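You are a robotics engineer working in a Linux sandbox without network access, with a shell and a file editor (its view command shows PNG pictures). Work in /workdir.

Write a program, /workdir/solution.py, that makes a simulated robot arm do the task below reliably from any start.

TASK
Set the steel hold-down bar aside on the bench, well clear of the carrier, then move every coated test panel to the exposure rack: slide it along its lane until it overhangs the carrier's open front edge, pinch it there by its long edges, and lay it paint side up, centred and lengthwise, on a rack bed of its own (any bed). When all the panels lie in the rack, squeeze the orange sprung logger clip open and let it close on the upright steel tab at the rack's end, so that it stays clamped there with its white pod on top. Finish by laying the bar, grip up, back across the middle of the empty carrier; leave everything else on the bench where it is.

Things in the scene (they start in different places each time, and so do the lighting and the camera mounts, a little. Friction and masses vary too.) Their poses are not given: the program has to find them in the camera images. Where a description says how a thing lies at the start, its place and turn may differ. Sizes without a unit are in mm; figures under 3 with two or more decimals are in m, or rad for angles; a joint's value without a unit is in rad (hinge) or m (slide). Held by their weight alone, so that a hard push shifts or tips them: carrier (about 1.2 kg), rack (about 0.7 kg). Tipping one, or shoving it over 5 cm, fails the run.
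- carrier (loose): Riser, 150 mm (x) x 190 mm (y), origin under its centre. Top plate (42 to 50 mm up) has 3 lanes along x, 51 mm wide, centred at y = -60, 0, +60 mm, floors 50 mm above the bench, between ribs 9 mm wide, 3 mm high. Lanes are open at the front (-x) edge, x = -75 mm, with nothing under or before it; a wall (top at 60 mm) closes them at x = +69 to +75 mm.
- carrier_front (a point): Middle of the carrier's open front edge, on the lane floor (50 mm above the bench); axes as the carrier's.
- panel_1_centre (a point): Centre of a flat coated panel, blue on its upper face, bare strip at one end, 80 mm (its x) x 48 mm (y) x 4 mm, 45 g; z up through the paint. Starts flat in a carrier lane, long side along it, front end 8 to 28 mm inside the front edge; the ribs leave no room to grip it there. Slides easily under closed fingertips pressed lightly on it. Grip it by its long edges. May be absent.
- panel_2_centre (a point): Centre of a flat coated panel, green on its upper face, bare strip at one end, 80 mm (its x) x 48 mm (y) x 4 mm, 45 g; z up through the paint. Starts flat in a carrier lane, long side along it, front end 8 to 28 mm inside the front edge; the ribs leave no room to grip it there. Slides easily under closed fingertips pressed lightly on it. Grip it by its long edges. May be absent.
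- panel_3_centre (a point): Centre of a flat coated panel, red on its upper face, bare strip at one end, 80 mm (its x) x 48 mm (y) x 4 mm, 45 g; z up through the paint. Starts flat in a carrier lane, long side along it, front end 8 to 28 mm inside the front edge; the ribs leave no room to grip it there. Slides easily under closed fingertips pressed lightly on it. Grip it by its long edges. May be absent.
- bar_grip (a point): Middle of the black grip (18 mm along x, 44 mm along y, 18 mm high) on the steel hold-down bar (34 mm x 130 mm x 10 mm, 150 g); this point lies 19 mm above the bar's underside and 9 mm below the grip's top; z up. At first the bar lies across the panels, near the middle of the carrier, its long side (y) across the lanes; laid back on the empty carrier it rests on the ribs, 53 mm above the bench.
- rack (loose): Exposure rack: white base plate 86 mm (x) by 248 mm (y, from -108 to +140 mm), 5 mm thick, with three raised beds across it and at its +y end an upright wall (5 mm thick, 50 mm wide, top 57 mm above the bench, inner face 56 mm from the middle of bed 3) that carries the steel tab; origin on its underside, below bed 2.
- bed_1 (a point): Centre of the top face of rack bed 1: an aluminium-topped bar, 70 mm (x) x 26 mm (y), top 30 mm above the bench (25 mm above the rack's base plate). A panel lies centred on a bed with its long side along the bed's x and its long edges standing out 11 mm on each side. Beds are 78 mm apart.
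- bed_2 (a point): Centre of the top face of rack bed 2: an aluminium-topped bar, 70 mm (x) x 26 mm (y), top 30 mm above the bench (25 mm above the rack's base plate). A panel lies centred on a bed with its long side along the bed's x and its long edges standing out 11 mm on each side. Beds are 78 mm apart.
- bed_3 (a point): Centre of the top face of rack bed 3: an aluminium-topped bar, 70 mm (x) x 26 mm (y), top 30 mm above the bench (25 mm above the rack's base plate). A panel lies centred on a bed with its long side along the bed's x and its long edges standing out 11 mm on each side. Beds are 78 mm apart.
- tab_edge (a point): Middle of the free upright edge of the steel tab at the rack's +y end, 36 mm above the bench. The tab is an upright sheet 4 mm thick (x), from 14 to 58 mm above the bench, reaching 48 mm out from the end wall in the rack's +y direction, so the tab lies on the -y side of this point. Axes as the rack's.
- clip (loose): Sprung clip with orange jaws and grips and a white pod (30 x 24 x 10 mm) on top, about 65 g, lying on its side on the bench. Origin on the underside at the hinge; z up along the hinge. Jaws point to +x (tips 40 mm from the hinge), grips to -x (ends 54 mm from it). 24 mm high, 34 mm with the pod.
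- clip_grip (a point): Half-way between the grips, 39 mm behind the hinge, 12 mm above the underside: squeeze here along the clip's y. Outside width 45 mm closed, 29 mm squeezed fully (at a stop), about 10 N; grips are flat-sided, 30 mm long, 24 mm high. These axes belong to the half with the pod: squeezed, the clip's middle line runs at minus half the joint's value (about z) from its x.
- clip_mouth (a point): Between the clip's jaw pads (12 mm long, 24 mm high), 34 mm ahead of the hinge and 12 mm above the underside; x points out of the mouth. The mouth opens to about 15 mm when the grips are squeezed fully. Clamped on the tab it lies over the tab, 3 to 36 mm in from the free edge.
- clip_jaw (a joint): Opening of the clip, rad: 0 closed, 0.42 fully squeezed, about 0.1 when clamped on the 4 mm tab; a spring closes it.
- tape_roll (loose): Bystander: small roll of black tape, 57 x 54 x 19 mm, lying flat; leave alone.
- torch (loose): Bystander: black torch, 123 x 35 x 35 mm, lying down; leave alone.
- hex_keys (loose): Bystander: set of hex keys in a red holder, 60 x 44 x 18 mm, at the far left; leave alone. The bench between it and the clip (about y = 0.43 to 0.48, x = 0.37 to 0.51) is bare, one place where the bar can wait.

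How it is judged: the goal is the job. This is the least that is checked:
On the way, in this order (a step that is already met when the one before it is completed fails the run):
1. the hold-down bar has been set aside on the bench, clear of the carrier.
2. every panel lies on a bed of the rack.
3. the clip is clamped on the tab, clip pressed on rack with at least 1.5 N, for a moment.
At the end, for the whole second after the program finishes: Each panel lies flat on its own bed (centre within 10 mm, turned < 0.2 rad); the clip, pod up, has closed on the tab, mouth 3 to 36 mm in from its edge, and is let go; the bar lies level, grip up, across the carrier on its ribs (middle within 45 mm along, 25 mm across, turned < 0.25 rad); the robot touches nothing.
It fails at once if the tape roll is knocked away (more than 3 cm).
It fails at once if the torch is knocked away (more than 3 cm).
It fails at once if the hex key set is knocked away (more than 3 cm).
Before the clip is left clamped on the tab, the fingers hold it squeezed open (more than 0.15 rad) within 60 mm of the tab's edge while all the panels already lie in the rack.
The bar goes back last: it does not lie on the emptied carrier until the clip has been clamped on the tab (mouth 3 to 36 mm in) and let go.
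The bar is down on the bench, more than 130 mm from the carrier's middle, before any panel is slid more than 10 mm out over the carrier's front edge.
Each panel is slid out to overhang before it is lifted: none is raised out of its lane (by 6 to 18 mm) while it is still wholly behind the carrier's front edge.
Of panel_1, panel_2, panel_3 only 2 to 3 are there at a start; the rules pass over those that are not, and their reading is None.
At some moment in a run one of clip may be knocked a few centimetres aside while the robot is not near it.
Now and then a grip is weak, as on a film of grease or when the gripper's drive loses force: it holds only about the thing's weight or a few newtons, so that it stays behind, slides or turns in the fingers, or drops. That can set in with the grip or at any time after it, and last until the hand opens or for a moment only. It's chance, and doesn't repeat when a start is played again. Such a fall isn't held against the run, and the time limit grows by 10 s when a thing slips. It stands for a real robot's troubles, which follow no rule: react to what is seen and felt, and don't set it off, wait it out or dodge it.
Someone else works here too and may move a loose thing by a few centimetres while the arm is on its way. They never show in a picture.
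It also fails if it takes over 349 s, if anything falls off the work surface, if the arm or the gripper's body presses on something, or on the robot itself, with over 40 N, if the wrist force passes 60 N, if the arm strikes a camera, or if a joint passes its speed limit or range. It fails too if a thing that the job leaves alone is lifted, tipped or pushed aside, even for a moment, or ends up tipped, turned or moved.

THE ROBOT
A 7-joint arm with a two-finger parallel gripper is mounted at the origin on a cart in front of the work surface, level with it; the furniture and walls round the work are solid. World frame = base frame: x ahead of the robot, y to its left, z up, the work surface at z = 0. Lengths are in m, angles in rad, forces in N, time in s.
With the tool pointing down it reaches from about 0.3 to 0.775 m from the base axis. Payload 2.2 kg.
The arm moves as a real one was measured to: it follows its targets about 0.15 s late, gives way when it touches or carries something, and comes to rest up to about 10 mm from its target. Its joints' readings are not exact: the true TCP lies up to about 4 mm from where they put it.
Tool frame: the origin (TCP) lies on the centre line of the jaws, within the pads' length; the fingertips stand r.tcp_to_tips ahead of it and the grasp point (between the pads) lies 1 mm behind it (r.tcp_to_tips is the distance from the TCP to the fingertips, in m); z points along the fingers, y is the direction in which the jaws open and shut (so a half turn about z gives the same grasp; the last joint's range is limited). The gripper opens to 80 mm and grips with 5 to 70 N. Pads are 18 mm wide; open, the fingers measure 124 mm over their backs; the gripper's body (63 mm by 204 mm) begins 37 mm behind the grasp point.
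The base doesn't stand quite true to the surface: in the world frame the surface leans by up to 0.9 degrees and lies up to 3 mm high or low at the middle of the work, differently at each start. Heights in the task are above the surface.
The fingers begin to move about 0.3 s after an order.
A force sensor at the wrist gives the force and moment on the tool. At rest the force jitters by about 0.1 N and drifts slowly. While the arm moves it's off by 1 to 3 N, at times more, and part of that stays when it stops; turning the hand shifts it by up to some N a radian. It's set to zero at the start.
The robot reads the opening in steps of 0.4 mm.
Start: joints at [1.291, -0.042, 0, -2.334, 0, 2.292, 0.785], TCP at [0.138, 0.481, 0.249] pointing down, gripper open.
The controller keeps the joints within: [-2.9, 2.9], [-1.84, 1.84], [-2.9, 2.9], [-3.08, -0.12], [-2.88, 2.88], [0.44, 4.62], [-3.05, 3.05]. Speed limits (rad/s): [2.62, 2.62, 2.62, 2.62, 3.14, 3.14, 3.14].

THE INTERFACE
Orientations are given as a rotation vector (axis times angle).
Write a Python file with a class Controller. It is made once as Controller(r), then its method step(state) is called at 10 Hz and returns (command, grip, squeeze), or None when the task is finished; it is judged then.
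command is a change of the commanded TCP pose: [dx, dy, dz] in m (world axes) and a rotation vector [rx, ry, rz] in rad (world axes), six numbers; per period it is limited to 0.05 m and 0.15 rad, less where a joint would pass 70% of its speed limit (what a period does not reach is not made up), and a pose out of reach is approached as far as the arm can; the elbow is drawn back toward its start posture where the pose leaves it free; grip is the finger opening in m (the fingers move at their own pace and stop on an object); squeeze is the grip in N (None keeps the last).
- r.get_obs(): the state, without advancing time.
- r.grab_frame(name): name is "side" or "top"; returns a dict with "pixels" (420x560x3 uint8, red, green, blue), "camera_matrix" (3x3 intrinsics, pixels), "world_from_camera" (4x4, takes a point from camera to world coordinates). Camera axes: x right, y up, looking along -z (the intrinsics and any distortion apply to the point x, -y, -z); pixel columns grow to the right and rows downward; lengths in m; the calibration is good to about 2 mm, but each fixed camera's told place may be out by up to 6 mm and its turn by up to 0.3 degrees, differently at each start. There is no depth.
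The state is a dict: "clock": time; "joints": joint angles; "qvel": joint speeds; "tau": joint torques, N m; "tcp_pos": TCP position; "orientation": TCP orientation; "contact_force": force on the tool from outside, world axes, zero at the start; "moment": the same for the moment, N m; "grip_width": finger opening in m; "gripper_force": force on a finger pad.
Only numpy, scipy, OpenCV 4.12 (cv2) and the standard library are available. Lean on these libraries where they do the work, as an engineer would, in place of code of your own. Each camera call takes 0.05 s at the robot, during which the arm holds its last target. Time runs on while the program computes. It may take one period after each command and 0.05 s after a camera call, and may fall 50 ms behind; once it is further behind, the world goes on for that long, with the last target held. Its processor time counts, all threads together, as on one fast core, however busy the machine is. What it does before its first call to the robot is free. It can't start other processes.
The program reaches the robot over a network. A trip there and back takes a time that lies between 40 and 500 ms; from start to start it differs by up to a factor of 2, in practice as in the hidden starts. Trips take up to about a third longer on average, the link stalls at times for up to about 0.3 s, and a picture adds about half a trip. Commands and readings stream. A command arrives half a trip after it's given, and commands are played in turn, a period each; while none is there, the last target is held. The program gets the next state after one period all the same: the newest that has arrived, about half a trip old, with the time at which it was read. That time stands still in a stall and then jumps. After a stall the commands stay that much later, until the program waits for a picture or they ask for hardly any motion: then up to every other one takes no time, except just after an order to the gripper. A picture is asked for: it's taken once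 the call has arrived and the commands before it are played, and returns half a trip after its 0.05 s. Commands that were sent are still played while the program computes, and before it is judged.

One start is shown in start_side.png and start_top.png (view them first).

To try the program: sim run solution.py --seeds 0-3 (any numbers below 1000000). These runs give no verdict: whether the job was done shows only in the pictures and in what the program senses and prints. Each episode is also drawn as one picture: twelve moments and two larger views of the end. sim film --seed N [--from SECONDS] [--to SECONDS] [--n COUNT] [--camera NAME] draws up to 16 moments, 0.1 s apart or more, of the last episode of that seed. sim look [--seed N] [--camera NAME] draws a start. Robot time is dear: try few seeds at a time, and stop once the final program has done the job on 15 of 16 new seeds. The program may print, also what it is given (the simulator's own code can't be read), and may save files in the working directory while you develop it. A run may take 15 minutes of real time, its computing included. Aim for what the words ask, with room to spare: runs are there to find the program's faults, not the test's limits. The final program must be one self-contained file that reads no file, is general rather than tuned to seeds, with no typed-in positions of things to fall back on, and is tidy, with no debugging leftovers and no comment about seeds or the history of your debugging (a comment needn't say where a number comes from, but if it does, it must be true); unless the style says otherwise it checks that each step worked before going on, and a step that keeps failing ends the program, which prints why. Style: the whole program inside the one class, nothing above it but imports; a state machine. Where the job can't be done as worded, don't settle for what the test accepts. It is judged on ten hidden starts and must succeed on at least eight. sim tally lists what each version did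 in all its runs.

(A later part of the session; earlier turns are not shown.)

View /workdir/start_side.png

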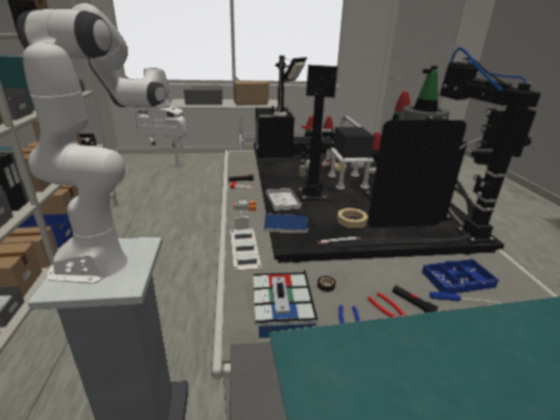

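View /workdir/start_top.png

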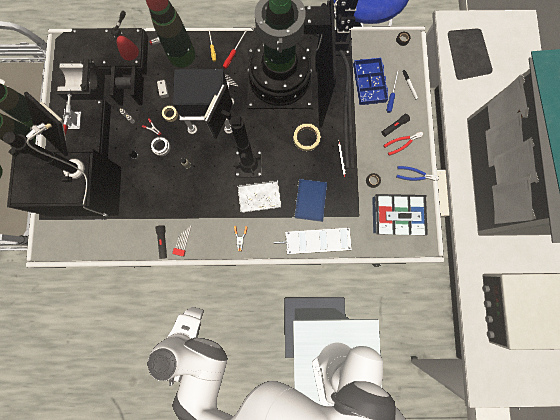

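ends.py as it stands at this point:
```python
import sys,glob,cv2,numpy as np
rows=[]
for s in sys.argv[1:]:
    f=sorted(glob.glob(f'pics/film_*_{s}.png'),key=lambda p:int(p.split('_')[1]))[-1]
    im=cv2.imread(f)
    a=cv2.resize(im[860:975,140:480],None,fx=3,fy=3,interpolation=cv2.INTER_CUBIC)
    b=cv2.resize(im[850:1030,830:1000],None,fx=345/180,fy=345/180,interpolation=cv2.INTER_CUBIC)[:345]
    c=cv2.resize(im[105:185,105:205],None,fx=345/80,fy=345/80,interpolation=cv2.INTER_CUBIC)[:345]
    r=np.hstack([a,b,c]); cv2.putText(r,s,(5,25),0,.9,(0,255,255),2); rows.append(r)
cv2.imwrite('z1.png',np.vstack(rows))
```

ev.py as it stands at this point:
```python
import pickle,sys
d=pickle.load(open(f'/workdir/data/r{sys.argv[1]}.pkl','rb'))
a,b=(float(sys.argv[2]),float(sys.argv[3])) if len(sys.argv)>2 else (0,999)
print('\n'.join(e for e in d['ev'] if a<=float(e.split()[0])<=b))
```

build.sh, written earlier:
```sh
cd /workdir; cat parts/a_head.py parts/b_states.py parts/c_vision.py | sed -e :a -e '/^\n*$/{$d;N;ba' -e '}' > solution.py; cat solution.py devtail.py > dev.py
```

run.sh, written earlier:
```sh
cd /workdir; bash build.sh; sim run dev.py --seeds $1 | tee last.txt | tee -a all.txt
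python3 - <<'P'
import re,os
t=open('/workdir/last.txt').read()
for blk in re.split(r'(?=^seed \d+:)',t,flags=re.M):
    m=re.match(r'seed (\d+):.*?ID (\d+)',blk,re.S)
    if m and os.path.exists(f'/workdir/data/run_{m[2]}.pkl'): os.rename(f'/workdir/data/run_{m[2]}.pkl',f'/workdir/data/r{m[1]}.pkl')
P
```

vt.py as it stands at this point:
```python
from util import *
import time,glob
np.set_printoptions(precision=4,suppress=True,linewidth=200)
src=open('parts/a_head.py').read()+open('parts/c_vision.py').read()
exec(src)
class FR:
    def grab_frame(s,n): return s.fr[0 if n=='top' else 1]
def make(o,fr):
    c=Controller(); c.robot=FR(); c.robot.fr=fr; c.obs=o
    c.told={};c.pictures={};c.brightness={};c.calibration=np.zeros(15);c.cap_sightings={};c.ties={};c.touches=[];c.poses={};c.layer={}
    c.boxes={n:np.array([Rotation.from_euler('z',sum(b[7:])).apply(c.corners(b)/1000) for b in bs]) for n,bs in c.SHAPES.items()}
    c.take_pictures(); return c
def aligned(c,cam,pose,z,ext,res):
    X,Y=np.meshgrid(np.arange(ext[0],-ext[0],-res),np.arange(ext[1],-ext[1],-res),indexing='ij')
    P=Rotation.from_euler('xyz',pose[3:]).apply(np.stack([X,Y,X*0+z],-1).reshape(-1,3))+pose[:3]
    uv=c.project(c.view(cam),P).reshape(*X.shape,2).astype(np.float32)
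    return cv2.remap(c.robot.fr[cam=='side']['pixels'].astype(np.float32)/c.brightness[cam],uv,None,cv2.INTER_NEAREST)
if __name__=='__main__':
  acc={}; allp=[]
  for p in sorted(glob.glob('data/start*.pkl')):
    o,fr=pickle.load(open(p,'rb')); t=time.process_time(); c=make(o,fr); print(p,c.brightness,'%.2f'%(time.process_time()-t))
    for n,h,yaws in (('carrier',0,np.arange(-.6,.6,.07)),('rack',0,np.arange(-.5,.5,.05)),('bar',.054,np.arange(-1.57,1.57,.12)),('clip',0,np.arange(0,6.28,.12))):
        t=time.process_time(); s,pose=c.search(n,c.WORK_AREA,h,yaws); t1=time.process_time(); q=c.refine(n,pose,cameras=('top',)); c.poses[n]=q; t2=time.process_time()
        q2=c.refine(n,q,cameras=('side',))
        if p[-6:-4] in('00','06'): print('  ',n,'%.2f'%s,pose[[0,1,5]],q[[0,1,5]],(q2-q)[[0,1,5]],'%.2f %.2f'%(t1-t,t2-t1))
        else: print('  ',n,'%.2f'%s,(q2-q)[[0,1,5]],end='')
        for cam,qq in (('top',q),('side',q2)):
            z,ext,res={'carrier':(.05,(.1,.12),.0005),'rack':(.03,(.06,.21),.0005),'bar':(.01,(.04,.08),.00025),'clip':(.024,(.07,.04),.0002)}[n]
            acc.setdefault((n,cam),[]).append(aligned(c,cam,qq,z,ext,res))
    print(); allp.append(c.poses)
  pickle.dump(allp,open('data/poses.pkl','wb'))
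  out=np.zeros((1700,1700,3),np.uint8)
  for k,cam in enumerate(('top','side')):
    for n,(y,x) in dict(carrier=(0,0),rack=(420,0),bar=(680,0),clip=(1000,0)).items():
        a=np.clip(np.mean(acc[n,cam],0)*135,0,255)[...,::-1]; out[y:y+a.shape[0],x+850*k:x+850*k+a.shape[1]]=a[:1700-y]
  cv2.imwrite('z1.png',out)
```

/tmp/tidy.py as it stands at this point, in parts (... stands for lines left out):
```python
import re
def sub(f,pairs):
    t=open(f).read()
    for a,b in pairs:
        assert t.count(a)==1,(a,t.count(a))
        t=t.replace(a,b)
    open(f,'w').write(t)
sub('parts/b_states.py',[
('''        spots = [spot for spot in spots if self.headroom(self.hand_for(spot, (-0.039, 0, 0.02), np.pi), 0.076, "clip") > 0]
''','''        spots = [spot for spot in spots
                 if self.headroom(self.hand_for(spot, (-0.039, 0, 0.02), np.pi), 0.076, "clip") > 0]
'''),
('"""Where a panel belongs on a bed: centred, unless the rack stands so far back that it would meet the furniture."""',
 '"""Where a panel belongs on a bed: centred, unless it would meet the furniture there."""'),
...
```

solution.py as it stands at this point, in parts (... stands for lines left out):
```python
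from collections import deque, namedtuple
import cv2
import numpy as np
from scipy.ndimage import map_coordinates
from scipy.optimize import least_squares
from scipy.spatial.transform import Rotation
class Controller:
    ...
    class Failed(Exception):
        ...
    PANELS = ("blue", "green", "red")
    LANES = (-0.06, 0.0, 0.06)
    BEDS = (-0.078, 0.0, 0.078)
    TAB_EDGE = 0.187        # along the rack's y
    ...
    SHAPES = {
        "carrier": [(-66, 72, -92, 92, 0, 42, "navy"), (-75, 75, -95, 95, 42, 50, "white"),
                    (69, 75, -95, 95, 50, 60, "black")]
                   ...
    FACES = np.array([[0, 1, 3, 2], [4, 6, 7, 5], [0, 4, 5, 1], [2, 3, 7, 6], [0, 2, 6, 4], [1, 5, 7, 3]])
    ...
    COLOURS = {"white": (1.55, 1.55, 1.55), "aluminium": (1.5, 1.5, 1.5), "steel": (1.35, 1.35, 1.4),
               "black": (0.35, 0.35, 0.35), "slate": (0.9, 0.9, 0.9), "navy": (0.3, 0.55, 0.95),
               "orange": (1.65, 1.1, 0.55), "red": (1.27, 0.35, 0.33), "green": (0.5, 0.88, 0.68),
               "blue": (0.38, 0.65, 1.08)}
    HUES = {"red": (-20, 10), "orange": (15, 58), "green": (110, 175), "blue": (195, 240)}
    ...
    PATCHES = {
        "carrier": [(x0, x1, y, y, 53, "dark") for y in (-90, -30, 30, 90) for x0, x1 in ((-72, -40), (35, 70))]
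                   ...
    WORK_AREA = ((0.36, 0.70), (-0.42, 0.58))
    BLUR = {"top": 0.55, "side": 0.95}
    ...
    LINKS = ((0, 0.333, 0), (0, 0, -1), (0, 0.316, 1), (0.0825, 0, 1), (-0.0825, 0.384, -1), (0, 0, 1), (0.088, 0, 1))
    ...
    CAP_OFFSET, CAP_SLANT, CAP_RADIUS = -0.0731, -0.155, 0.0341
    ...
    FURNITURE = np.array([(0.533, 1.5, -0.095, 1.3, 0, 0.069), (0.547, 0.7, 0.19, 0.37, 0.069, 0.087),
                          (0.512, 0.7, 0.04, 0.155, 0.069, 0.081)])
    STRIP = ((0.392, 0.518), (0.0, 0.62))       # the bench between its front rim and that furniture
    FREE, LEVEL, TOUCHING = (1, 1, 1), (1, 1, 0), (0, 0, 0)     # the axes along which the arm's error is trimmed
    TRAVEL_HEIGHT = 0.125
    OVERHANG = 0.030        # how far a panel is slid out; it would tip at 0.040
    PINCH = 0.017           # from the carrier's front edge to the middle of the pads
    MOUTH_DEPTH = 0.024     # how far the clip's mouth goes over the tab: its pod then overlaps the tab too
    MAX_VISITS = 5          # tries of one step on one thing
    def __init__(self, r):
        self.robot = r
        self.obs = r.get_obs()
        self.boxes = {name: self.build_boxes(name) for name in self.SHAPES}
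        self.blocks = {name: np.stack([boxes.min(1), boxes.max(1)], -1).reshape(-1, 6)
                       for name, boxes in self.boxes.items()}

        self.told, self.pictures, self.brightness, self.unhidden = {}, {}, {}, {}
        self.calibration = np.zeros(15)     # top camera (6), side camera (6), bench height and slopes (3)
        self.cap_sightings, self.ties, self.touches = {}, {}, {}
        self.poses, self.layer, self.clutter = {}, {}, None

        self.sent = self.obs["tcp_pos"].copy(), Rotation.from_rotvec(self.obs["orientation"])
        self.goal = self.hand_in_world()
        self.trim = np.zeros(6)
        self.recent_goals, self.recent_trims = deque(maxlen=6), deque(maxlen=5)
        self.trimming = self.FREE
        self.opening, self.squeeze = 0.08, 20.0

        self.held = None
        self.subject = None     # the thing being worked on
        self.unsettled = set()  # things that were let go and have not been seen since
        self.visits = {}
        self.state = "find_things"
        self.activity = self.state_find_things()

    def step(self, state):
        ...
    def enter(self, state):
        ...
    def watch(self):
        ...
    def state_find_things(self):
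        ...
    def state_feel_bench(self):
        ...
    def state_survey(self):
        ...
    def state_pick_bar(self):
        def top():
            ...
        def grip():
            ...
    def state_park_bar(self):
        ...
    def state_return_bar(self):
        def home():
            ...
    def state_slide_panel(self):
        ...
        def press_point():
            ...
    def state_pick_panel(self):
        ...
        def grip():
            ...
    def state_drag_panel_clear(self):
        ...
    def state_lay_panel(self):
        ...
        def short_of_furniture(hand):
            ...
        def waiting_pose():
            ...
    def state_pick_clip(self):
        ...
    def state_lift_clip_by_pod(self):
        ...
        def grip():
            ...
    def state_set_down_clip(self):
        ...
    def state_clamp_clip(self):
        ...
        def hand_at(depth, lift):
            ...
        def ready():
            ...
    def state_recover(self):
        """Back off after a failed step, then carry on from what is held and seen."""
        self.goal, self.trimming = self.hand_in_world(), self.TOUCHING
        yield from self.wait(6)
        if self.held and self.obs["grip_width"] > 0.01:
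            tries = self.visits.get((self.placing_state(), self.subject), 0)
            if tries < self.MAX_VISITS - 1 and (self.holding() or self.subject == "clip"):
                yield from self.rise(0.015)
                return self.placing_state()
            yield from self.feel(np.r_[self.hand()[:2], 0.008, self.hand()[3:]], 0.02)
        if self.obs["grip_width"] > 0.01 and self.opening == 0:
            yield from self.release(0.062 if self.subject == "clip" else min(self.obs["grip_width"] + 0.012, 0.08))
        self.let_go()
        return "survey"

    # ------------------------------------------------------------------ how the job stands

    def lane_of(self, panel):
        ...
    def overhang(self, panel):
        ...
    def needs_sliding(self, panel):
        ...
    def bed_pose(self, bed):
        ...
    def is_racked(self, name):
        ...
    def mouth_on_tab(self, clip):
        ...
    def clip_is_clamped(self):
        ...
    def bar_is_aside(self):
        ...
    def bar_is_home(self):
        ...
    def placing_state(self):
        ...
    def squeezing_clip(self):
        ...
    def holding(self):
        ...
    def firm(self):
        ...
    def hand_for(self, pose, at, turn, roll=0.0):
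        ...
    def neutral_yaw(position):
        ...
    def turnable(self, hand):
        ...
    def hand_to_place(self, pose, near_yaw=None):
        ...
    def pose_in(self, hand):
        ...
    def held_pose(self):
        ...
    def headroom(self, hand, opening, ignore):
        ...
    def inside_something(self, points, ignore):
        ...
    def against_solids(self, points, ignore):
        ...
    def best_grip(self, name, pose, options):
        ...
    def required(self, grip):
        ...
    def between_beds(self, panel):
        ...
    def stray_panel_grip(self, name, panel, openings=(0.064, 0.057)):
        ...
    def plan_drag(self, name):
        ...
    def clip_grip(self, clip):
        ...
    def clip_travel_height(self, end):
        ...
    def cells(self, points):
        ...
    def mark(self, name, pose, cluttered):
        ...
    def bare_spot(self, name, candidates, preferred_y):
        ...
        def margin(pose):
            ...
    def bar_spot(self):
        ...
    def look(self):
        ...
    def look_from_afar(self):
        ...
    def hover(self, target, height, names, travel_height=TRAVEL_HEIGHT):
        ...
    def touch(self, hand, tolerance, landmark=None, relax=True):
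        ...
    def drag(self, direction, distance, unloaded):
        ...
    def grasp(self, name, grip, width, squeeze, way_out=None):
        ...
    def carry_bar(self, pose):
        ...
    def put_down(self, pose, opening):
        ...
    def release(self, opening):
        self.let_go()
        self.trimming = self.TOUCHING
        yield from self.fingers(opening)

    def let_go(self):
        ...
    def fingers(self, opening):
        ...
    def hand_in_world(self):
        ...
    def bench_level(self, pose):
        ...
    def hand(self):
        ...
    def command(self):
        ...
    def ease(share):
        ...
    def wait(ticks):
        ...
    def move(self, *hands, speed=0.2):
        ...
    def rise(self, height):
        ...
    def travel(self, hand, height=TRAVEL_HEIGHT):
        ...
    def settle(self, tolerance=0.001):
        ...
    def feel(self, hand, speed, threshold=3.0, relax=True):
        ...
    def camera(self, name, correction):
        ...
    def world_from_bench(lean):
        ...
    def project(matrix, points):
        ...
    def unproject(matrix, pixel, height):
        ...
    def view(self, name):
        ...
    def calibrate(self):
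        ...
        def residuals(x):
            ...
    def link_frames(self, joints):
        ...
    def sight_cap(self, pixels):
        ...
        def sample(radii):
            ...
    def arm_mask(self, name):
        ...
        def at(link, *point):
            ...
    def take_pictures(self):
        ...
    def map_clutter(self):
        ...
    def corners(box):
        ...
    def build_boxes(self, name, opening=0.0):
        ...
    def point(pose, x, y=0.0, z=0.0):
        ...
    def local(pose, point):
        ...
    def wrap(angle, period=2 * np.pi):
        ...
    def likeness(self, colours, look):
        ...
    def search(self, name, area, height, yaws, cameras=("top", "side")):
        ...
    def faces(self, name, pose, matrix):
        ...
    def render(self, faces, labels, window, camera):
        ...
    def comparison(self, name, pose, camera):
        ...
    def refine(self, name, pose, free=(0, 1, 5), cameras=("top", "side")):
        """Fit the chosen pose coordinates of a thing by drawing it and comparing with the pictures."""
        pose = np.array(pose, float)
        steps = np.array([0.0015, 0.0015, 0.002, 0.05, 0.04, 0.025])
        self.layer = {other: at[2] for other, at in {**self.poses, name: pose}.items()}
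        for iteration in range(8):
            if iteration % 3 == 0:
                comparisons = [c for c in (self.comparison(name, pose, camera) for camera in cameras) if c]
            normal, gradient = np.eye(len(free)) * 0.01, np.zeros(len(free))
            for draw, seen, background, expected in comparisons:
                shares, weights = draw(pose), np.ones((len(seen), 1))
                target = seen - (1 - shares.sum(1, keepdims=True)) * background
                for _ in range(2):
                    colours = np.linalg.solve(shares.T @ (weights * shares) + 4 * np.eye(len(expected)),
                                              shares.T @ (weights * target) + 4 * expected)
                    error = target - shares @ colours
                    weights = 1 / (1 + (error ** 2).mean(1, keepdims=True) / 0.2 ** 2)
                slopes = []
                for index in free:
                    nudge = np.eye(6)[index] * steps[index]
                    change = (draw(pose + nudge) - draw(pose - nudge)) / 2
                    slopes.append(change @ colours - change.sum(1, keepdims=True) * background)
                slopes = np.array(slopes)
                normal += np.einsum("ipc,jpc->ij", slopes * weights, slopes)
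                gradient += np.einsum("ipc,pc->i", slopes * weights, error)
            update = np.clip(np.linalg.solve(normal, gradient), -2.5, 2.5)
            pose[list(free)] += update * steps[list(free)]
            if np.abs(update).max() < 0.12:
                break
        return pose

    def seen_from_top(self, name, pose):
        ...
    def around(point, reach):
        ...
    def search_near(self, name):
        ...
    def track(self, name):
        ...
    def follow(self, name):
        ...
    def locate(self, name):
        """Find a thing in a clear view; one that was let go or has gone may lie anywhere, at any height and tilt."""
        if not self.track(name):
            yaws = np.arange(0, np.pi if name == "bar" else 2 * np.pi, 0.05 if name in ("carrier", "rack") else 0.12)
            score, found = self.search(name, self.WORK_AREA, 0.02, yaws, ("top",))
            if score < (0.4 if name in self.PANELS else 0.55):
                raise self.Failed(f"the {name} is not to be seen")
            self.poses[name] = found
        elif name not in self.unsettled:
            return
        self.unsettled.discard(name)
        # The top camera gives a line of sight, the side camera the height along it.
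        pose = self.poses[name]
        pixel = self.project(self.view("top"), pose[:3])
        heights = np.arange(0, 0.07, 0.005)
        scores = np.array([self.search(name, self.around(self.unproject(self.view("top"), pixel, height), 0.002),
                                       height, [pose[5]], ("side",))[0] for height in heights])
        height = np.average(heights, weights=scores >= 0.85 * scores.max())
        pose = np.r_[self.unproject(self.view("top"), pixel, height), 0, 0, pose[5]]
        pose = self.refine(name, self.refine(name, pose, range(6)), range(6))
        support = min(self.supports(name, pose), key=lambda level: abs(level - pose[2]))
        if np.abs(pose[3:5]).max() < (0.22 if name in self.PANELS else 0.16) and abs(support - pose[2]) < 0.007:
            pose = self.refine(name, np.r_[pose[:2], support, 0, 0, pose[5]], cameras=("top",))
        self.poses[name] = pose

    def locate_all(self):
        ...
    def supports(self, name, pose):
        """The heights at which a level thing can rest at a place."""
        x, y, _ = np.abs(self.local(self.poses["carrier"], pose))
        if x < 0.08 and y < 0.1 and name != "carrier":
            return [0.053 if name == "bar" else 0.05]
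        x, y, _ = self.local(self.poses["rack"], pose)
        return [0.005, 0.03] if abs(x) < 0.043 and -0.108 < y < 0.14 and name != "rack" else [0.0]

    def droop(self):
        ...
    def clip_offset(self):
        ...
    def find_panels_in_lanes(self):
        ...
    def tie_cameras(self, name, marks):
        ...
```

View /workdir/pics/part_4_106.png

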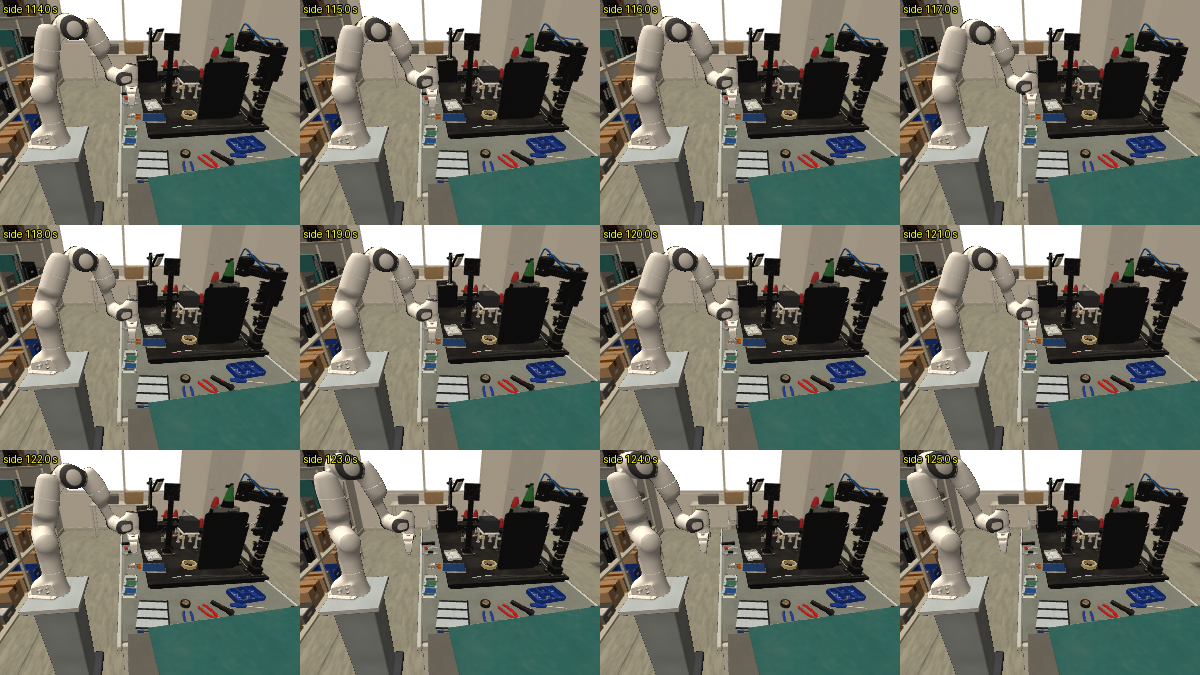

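```bash
cd /workdir && sim run solution.py --seeds 108-111 | tee -a final.txt; python3 ends.py 108 109 110 111
```

View /workdir/z1.png

```text
seed 108: ran (218.49 s, 5.06 s of it while the program computed)
  peaks (forces smoothed over 0.04 s; joint_speed as a share of its limit): {'wrist_N': 10.71, 'joint_speed': 0.4}; upsets: ['rack was moved 27 mm at 13.2 s', 'clip knocked at 31.9 s']
  printed:
    Done at 216.2 s.
seed 109: ran (189.68 s, 3.92 s of it while the program computed)
  peaks (forces smoothed over 0.04 s; joint_speed as a share of its limit): {'wrist_N': 11.54, 'joint_speed': 0.4}
  printed:
    Done at 187.3 s.
seed 110: ran (243.25 s, 4.92 s of it while the program computed)
  peaks (forces smoothed over 0.04 s; joint_speed as a share of its limit): {'wrist_N': 10.76, 'joint_speed': 0.44}; upsets: ['clip knocked at 42.1 s']
  printed:
    205.4 s, pick_bar (bar): the fingers closed to 32 mm, not 18 mm
    221.4 s, pick_bar (bar): the fingers closed to 33 mm, not 18 mm
    235.7 s, pick_bar (bar): the fingers closed to 33 mm, not 18 mm
    Giving up: pick_bar keeps failing (bar).
seed 111: ran (165.55 s, 3.48 s of it while the program computed)
  peaks (forces smoothed over 0.04 s; joint_speed as a share of its limit): {'wrist_N': 9.91, 'joint_speed': 0.39}; upsets: ['clip knocked at 22.0 s']
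  printed:
    61.1 s: the grip on green is weak; gripping again.
    63.1 s: the grip on green is weak; gripping again.
    Done at 163.4 s.
seed 108 drawn, picture: /workdir/pics/film_53_108.png
seed 109 drawn, picture: /workdir/pics/film_53_109.png
seed 110 drawn, picture: /workdir/pics/film_53_110.png
seed 111 drawn, picture: /workdir/pics/film_53_111.png
4 run
```

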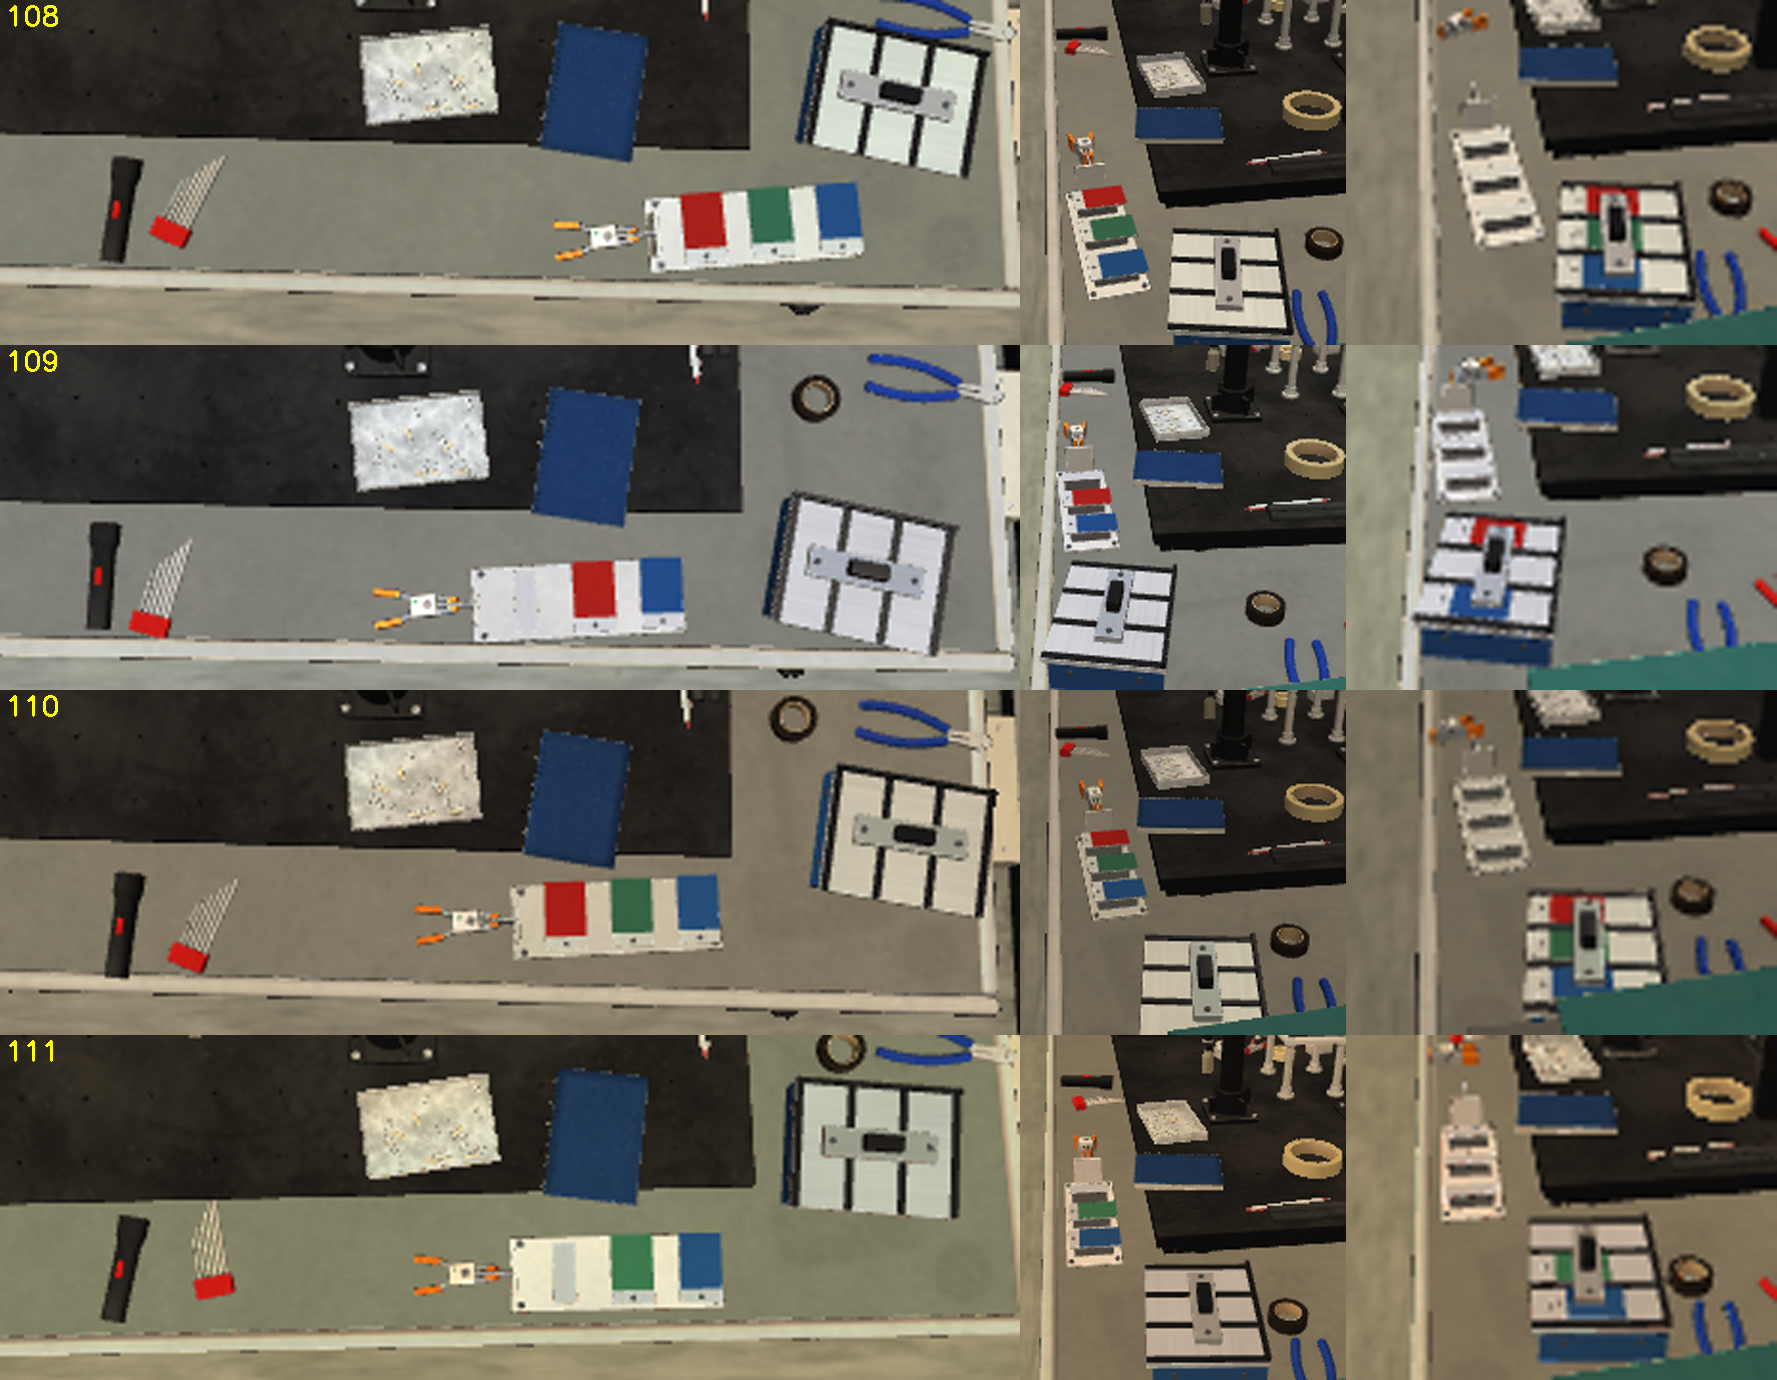

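```bash
cd /workdir && bash run.sh 110; python3 ev.py 110 170 260; cat rp.py
```

```text
seed 110: ran (198.54 s, 4.46 s of it while the program computed)
  peaks (forces smoothed over 0.04 s; joint_speed as a share of its limit): {'wrist_N': 11.05, 'joint_speed': 0.39}; upsets: ['clip knocked at 41.9 s']
  printed:
    ID 96183131
    Done at 195.7 s.
    END clip mouth [-2.  23.8 44.1] tilt [-0.03  0.09] panels [([0.5, -78.5, 30.0], -0.03), ([0.2, -0.3, 30.0], -0.02), ([2.8, 78.6, 30.0], -0.01)] bar [-1.3  1.5 53. ]
seed 110 drawn, picture: /workdir/pics/film_54_110.png
1 run
171.1 pic 23
171.1    track bar True 0.65 side [0. 0. 0.] 
171.1    grasp bar [ 0.448  0.442  0.021  0.     0.    -0.256] [0.    0.    0.021] 0.038
176.6 -> return_bar bar
184.7 pic 24
189.8    release [ 5.5380e-01 -3.0020e-01  5.2900e-02  1.7000e-03  3.7000e-03  2.9899e+00] False [-0.7  0.9  3.3]
190.9 -> survey bar
195.7 pic 25
195.7    track bar True 0.91 top [0.3 0.7 4.4] 
195.7    free fit bar [ 0.5544 -0.2999  0.0529  0.0399  0.0421  2.9783]
195.7    LOC bar [ 0.5542 -0.2994  0.053   0.      0.      2.9903] 
195.7 -> None bar
import pickle,numpy as np,cv2
np.set_printoptions(precision=4,suppress=True,linewidth=200)
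exec(open('/workdir/solution.py').read())
def load(seed): 
    d=pickle.load(open(f'/workdir/data/r{seed}.pkl','rb'))
    for p in d['P']:
        for f in p['fr']:
            if f['pixels'].ndim<3: f['pixels']=cv2.imdecode(f['pixels'],1)
    return d
def at(d,i):
    p=d['P'][i]
    class R:
        tcp_to_tips=.008
        def get_obs(s): return p['obs']
        def grab_frame(s,n): return p['fr'][n=='side']
    c=Controller(R()); c.calibration=p['cal'].copy(); c.brightness=dict(p['br']); c.ties=dict(p['ties']); c.cap_sightings=dict(p['caps']); c.touches=dict(p['touches']) if isinstance(p['touches'],dict) else {i:t[:3] for i,t in enumerate(p['touches'])}
    c.take_pictures(); c.poses={k:v.copy() for k,v in p['poses'].items()}; c.held=p['held'] and c.Held(*p['held']); c.unsettled=set(p.get('unsettled',())); c.subject=p.get('subject'); c.boxes=dict(p['boxes'])
    if c.held: c.poses[c.held[0]]=c.held_pose()
    return c
```

```bash
cd /workdir && cat > t1.py <<'E'
from rp import *
d=load(110); c=at(d,25)
for n in c.poses: 
    if n!='bar': c.track(n)
c.track('bar'); pose=c.poses['bar'].copy(); print(pose)
pixel=c.project(c.view('top'),pose[:3])
for h in np.arange(0,.07,.005):
    p=c.unproject(c.view('top'),pixel,h)
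    s=c.search('bar',c.around(p,.002),h,[pose[5]],('side',))[0]
    q=np.r_[p,0,0,pose[5]]; q=c.refine('bar',c.refine('bar',q,range(6)),range(6))
    print('%.3f %.2f'%(h,s),q)
cv2.imwrite('z1.png',cv2.resize(d['P'][25]['fr'][1]['pixels'][240:360,230:390,::-1],None,fx=6,fy=6,interpolation=cv2.INTER_CUBIC))
E
python3 t1.py; sim film --seed 110 --from 190 --to 198 --n 2 >/dev/null
```

View /workdir/z1.png

View /workdir/pics/film_53_110.png

```text
[ 0.5541 -0.2995  0.0529  0.      0.      2.994 ]
0.000 0.00 [ 0.5633 -0.3188 -0.0018 -0.0407 -0.0097  3.0001]
0.005 0.00 [ 0.5662 -0.3041  0.0146 -0.0919 -0.0131  3.0056]
0.010 0.00 [ 0.5619 -0.3152  0.0147  0.0131 -0.0531  3.0021]
0.015 0.04 [ 0.5598 -0.3259  0.0099  0.2115 -0.0969  3.0294]
0.020 0.06 [ 0.5596 -0.3119  0.02    0.      0.      2.994 ]
0.025 0.17 [ 0.5587 -0.31    0.025   0.      0.      2.994 ]
0.030 0.28 [ 0.5579 -0.3081  0.03    0.      0.      2.994 ]
0.035 0.46 [ 0.5563 -0.2986  0.0472 -0.1895  0.0845  3.0038]
0.040 0.59 [ 0.5563 -0.2986  0.0471 -0.1918  0.0845  3.0052]
0.045 0.84 [ 0.5557 -0.2969  0.0483 -0.2559  0.0608  3.0166]
0.050 0.87 [ 0.5543 -0.2999  0.0528  0.0434  0.0354  2.9779]
0.055 0.64 [ 0.5543 -0.2983  0.0549 -0.011   0.0372  2.9861]
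0.060 0.56 [ 0.5543 -0.2982  0.055  -0.0114  0.0368  2.9843]
0.065 0.31 [ 0.5544 -0.2982  0.055  -0.0116  0.0464  2.9827]
0.070 0.17 [ 0.5544 -0.2982  0.0549 -0.0123  0.0424  2.9836]
```

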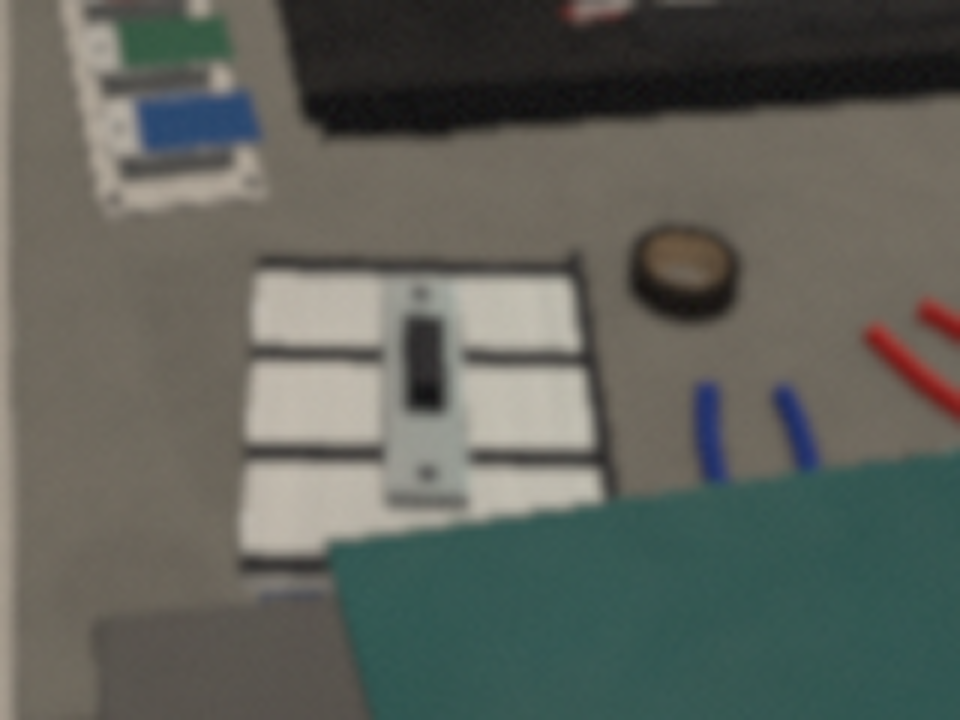

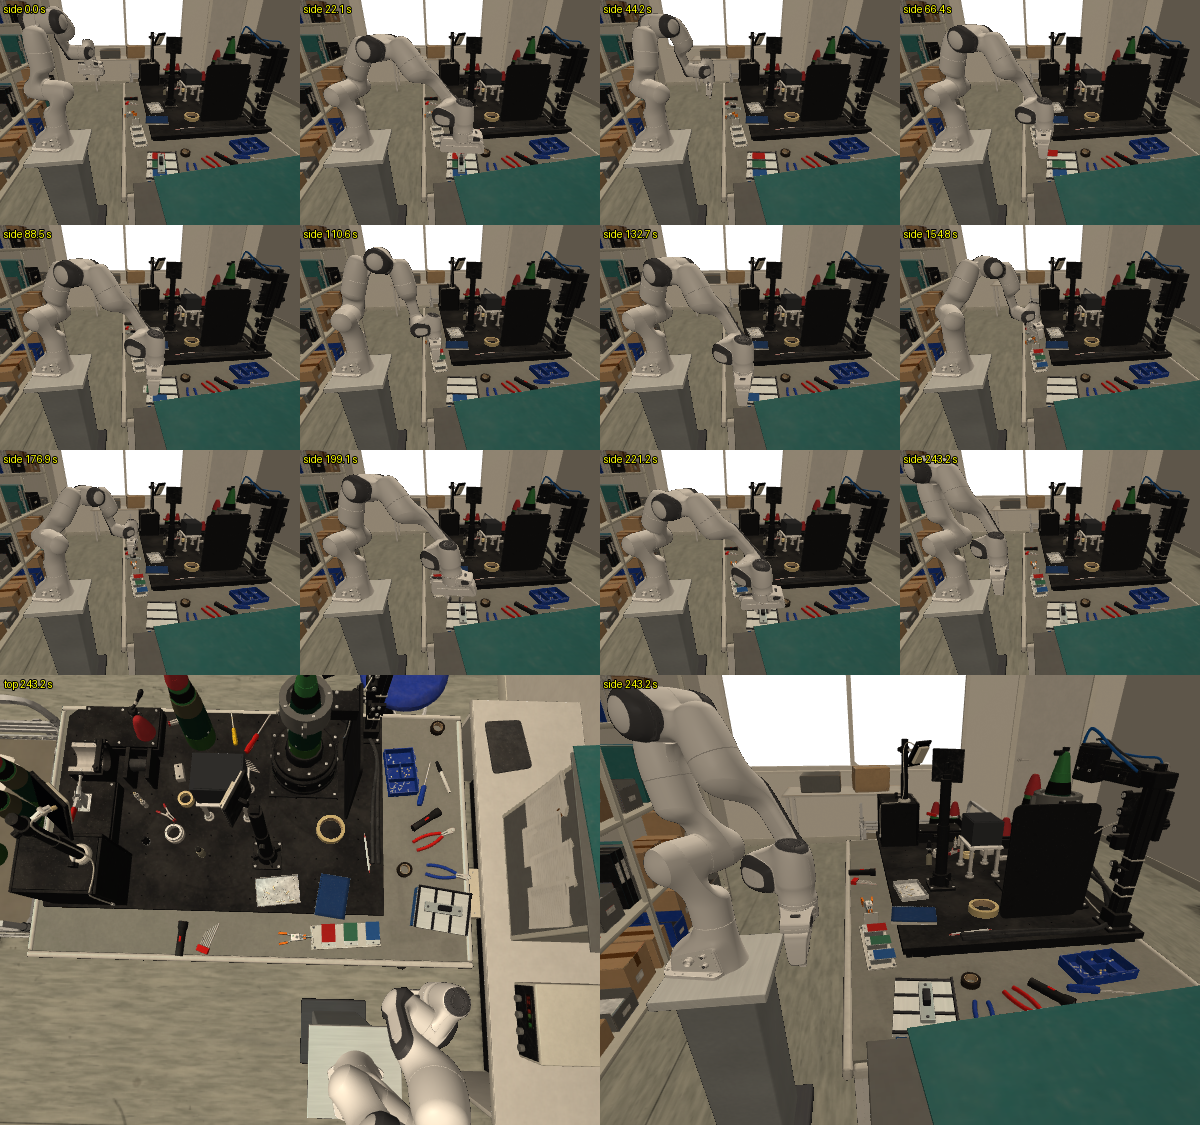

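```bash
cd /workdir && cp solution.py /tmp/sol_v13.py && python3 - <<'E'
def sub(f,pairs):
    t=open(f).read()
    for a,b in pairs:
        assert t.count(a)==1,(a,t.count(a))
        t=t.replace(a,b)
    open(f,'w').write(t)
sub('parts/c_vision.py',[
('''        pose = self.refine(name, self.refine(name, pose, range(6)), range(6))
        support =''','''        for _ in range(2):
            # A fit must not start sunk into a support, which would then be drawn over the thing.
            levels = self.supports(name, pose)
            height = max(pose[2], levels[0], *(level for level in levels if level < pose[2] + 0.008))
            pose[:3] = self.unproject(self.view("top"), self.project(self.view("top"), pose[:3]), height)
            pose = self.refine(name, pose, range(6))
        support ='''),
('"""The heights at which a level thing can rest at a place."""','"""The heights at which a level thing can rest at a place, lowest first."""'),
])
sub('parts/b_states.py',[
('''        self.let_go()
        return "survey"

    # ---''','''        self.let_go()
        if self.subject and self.poses[self.subject][3:5].any():
            self.unsettled.add(self.subject)    # a tilted pose is uncertain, so it is fitted afresh
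        return "survey"

    # ---'''),
])
E
sed -i 's/# things that were let go and have not been seen since/# things whose height and tilt are not known/' parts/a_head.py
bash build.sh; cat > t2.py <<'E'
import sys,glob,re,pickle,numpy as np,cv2
from multiprocessing import Pool
import rp
np.set_printoptions(precision=4,suppress=True,linewidth=200)
cv2.setNumThreads(1)
def cls(f):
    g={}; exec(open(f).read(),g); return g['Controller']
V={'old':cls('/tmp/sol_v13.py'),'new':cls('solution.py')}
def job(seed):
    d=rp.load(seed); out=[]
    for i,p in enumerate(d['P']):
        if p['state']!='survey' or not p.get('unsettled') or 'boxes' not in p: continue
        n=p['subject']
        if n not in p['unsettled']: continue
        res={}
        for v,C in V.items():
            rp.Controller=C; r=[]
            for k,dz in enumerate((0,.002,-.002,.004,-.004)):
                c=rp.at(d,i); c.calibration[8]+=dz
                try:
                    c.locate_all(); q=c.poses[n]
                    r.append(('L%d'%round(q[2]*1e3)) if not q[3:5].any() else ('C' if n=='clip' and c.clip_is_clamped() else 'T%d'%round(q[2]*1e3)))
                except C.Failed: r.append('F')
            res[v]=r
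        out.append((seed,i,n,res))
    return out
if __name__=='__main__':
    seeds=[int(s) for s in sys.argv[1:]]; tot=0; bad={'old':0,'new':0}
    with Pool(4) as P:
        for o in P.map(job,seeds):
            for s,i,n,res in o:
                tot+=5
                for v in bad: bad[v]+=sum(x!=res['new'][0] for x in res[v])
                if len(set(res['old']+res['new']))>1: print(s,i,n,res)
    print(tot,bad)
E
ls data/r*.pkl; nproc; OMP_NUM_THREADS=1 OPENBLAS_NUM_THREADS=1 python3 t2.py 5 6 7 8 9 10 11 12 14 15 110
```

```text
data/r0.pkl
data/r1.pkl
data/r10.pkl
data/r11.pkl
data/r110.pkl
data/r12.pkl
data/r14.pkl
data/r15.pkl
data/r2.pkl
data/r3.pkl
data/r4.pkl
data/r5.pkl
data/r6.pkl
data/r7.pkl
data/r8.pkl
data/r9.pkl
4
5 4 bar {'old': ['L0', 'L0', 'L0', 'T7', 'L0'], 'new': ['L0', 'L0', 'L0', 'T7', 'L0']}
7 4 bar {'old': ['L0', 'L0', 'L0', 'T8', 'L0'], 'new': ['L0', 'L0', 'L0', 'T8', 'L0']}
8 8 red {'old': ['L5', 'L5', 'L5', 'L5', 'L5'], 'new': ['L5', 'L5', 'L5', 'L30', 'L5']}
10 9 red {'old': ['L30', 'L30', 'L30', 'T38', 'L30'], 'new': ['L30', 'L30', 'L30', 'T38', 'L30']}
14 24 clip {'old': ['L0', 'L0', 'L0', 'L0', 'T-7'], 'new': ['L0', 'L0', 'L0', 'L0', 'L0']}
15 4 bar {'old': ['L0', 'T7', 'L0', 'T10', 'L0'], 'new': ['L0', 'T7', 'L0', 'T10', 'L0']}
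110 25 bar {'old': ['L53', 'T50', 'L53', 'L53', 'L53'], 'new': ['L53', 'L53', 'L53', 'L53', 'L53']}
375 {'old': 7, 'new': 6}
```

```bash
cd /workdir && for s in 1 2 3 4 5 6 7 8 9 10 11 12 14 15 110; do python3 ev.py $s | grep "free fit" | sed "s/^/$s /"; done | python3 -c "
import sys,re,numpy as np
R={}
for l in sys.stdin:
    m=re.match(r'(\d+) \S+\s+free fit (\w+) \[(.*)\]',l)
    if not m: continue
    p=np.array(m[3].split(),float); n=m[2] if m[2] in('bar','clip') else 'panel'
    R.setdefault(n,[]).append((int(m[1]),round(p[2]*1e3,1),round(abs(p[3:5]).max(),2)))
for n,v in R.items(): print(n,sorted([(float(b),float(c),a) for a,b,c in v]))
"
```

```text
bar [(-1.3, 0.02, 12), (0.3, 0.03, 11), (0.4, 0.02, 6), (0.5, 0.02, 8), (0.5, 0.05, 7), (0.9, 0.05, 3), (1.3, 0.02, 110), (1.3, 0.03, 8), (1.8, 0.01, 14), (1.8, 0.02, 9), (2.4, 0.09, 10), (2.9, 0.03, 5), (3.3, 0.04, 4), (3.5, 0.1, 2), (3.7, 0.03, 1), (3.7, 0.04, 7), (5.1, 0.07, 15), (52.6, 0.03, 15), (52.8, 0.03, 4), (52.9, 0.04, 110), (53.0, 0.04, 3), (53.1, 0.03, 9), (53.2, 0.03, 5), (53.2, 0.03, 7), (53.2, 0.04, 12), (53.3, 0.03, 2), (53.3, 0.04, 11), (53.4, 0.03, 14), (53.5, 0.05, 1), (53.6, 0.04, 8), (53.9, 0.03, 6), (54.3, 0.02, 10)]
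panel [(5.0, 0.0, 8), (5.0, 0.0, 8), (5.0, 0.0, 8), (5.0, 0.0, 8), (5.0, 0.0, 8), (5.0, 0.0, 8), (5.0, 0.0, 8), (5.0, 0.0, 8), (5.0, 0.0, 8), (5.0, 0.0, 8), (5.0, 0.0, 8), (5.0, 0.0, 8), (5.0, 0.0, 8), (5.0, 0.0, 8), (5.0, 0.0, 8), (5.0, 0.0, 8), (5.0, 0.0, 8), (5.0, 0.0, 8), (5.0, 0.0, 8), (5.0, 0.0, 8), (5.0, 0.0, 8), (5.0, 0.0, 8), (5.0, 0.0, 8), (5.0, 0.0, 8), (5.8, 0.01, 8), (6.0, 0.02, 8), (29.6, 0.06, 7), (29.7, 0.03, 6), (29.7, 0.03, 7), (29.7, 0.04, 7), (29.9, 0.07, 14), (30.0, 0.03, 5), (30.2, 0.02, 15), (30.2, 0.03, 12), (30.2, 0.07, 3), (30.3, 0.03, 12), (30.3, 0.08, 110), (30.4, 0.04, 5), (30.4, 0.07, 6), (30.5, 0.01, 9), (30.5, 0.03, 7), (30.5, 0.04, 14), (30.6, 0.01, 9), (30.6, 0.01, 15), (30.6, 0.02, 1), (30.6, 0.03, 2), (30.6, 0.03, 3), (30.7, 0.03, 4), (30.8, 0.01, 3), (30.8, 0.01, 14), (30.9, 0.01, 8), (30.9, 0.03, 4), (30.9, 0.06, 1), (31.0, 0.02, 8), (31.0, 0.02, 110), (31.0, 0.02, 110), (31.0, 0.11, 1), (31.1, 0.04, 2), (31.3, 0.06, 6), (31.7, 0.04, 10), (32.0, 0.02, 11), (32.0, 0.04, 10), (32.0, 0.05, 11)]
clip [(-3.1, 0.08, 14), (-2.4, 0.06, 7), (-1.5, 0.04, 14), (-1.4, 0.04, 8), (-1.4, 0.07, 15), (-1.2, 0.03, 7), (-0.7, 0.02, 5), (-0.1, 0.02, 6), (-0.1, 0.02, 12), (0.1, 0.02, 8), (0.2, 0.02, 6), (30.2, 0.28, 2), (30.6, 0.09, 3), (30.9, 0.09, 4), (31.0, 0.04, 7), (31.1, 0.05, 9), (32.0, 0.06, 5), (32.3, 0.09, 11), (32.9, 0.08, 15), (33.6, 0.03, 8), (33.6, 0.1, 14), (34.5, 0.11, 10), (35.1, 0.08, 110), (35.3, 0.01, 6), (35.4, 0.08, 1), (35.7, 0.08, 12)]
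```

```bash
cd /workdir && python3 - <<'E'
def sub(f,pairs):
    t=open(f).read()
    for a,b in pairs:
        assert t.count(a)==1,(a,t.count(a))
        t=t.replace(a,b)
    open(f,'w').write(t)
sub('parts/c_vision.py',[
('''        if np.abs(pose[3:5]).max() < (0.22 if name in self.PANELS else 0.16) and abs(support - pose[2]) < 0.007:
''','''        tilt, gap = np.abs(pose[3:5]).max(), abs(support - pose[2])
        if tilt < (0.22 if name in self.PANELS else 0.16) and gap < (0.012 if tilt < 0.13 else 0.007):
'''),
])
sub('parts/b_states.py',[
('''        if self.subject and self.poses[self.subject][3:5].any():
            self.unsettled.add(self.subject)    # a tilted pose is uncertain, so it is fitted afresh
''','''        if self.subject and (self.subject not in self.PANELS or self.lane_of(self.poses[self.subject]) is None):
            self.unsettled.add(self.subject)    # its pose may have been misjudged, so it is fitted afresh
'''),
])
E
bash build.sh; awk 'length>120' solution.py; OMP_NUM_THREADS=1 OPENBLAS_NUM_THREADS=1 python3 t2.py 5 6 7 8 9 10 11 12 14 15 110
cat > t3.py <<'E'
from rp import *
# a refit of the bar on the panels at the start, and of the clip on the bench, must leave them where they are
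for s in (5,6,7,8,9,10,11,12,14,15,110):
    d=load(s); c=at(d,2); c.calibration=d['P'][5]['cal'].copy(); c.locate_all(); out=[]
    for n in ('bar','clip'):
        a=c.poses[n].copy(); c.unsettled.add(n); c.locate(n); out.append(((c.poses[n]-a)*1e3).round(1))
    print(s,*out)
E
python3 t3.py
```

```text
5 4 bar {'old': ['L0', 'L0', 'L0', 'T7', 'L0'], 'new': ['L0', 'L0', 'L0', 'L0', 'L0']}
7 4 bar {'old': ['L0', 'L0', 'L0', 'T8', 'L0'], 'new': ['L0', 'L0', 'L0', 'L0', 'L0']}
8 8 red {'old': ['L5', 'L5', 'L5', 'L5', 'L5'], 'new': ['L5', 'L5', 'L5', 'L30', 'L5']}
10 9 red {'old': ['L30', 'L30', 'L30', 'T38', 'L30'], 'new': ['L30', 'L30', 'L30', 'L30', 'L30']}
14 24 clip {'old': ['L0', 'L0', 'L0', 'L0', 'T-7'], 'new': ['L0', 'L0', 'L0', 'L0', 'L0']}
15 4 bar {'old': ['L0', 'T7', 'L0', 'T10', 'L0'], 'new': ['L0', 'L0', 'L0', 'L0', 'L0']}
110 25 bar {'old': ['L53', 'T50', 'L53', 'L53', 'L53'], 'new': ['L53', 'L53', 'L53', 'L53', 'L53']}
375 {'old': 7, 'new': 1}
5 [-0.1 -0.2 -1.   0.   0.  -2. ] [-3.4 -4.8 41.7  7.7  7.  -0.8]
6 [ 0.1 -0.3 -1.   0.   0.   0.2] [ -2.1  -1.8  43.5 -19.8  20.   -2.2]
7 [ 0.2 -0.4 -1.   0.   0.   1.8] [ -0.9  -3.8  47.9  56.6 -11.5  11.5]
8 [ 0.1 -0.4 -1.   0.   0.  -0.8] [ 0.  -0.1  0.   0.   0.   3.9]
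9 [ 0.1 -0.1 -1.   0.   0.   1.4] [ -1.8  -4.2  25.8  44.  -24.1  10.1]
10 [ 0.1 -0.2 -1.   0.   0.   0.2] [-0.7 -2.9 40.3 10.4  5.6  6.2]
11 [ 0.2  0.1 -1.   0.   0.   1. ] [0.2 0.1 0.  0.  0.  0.3]
12 [ 0.1 -0.3 -1.   0.   0.   2. ] [-1.5 -3.1 21.1 10.9 15.1 -4.5]
14 [-0.  -0.2 -1.   0.   0.  -0.8] [-0.7 -0.9 29.8 20.1 46.   2.2]
15 [ 0.1 -0.3 -1.   0.   0.   0.1] [-2.  -5.9 36.  11.9 22.1 -9.7]
110 [ 0.2 -0.3 -1.   0.   0.   1.3] [ 0.  -0.   0.   0.   0.   1.9]
```

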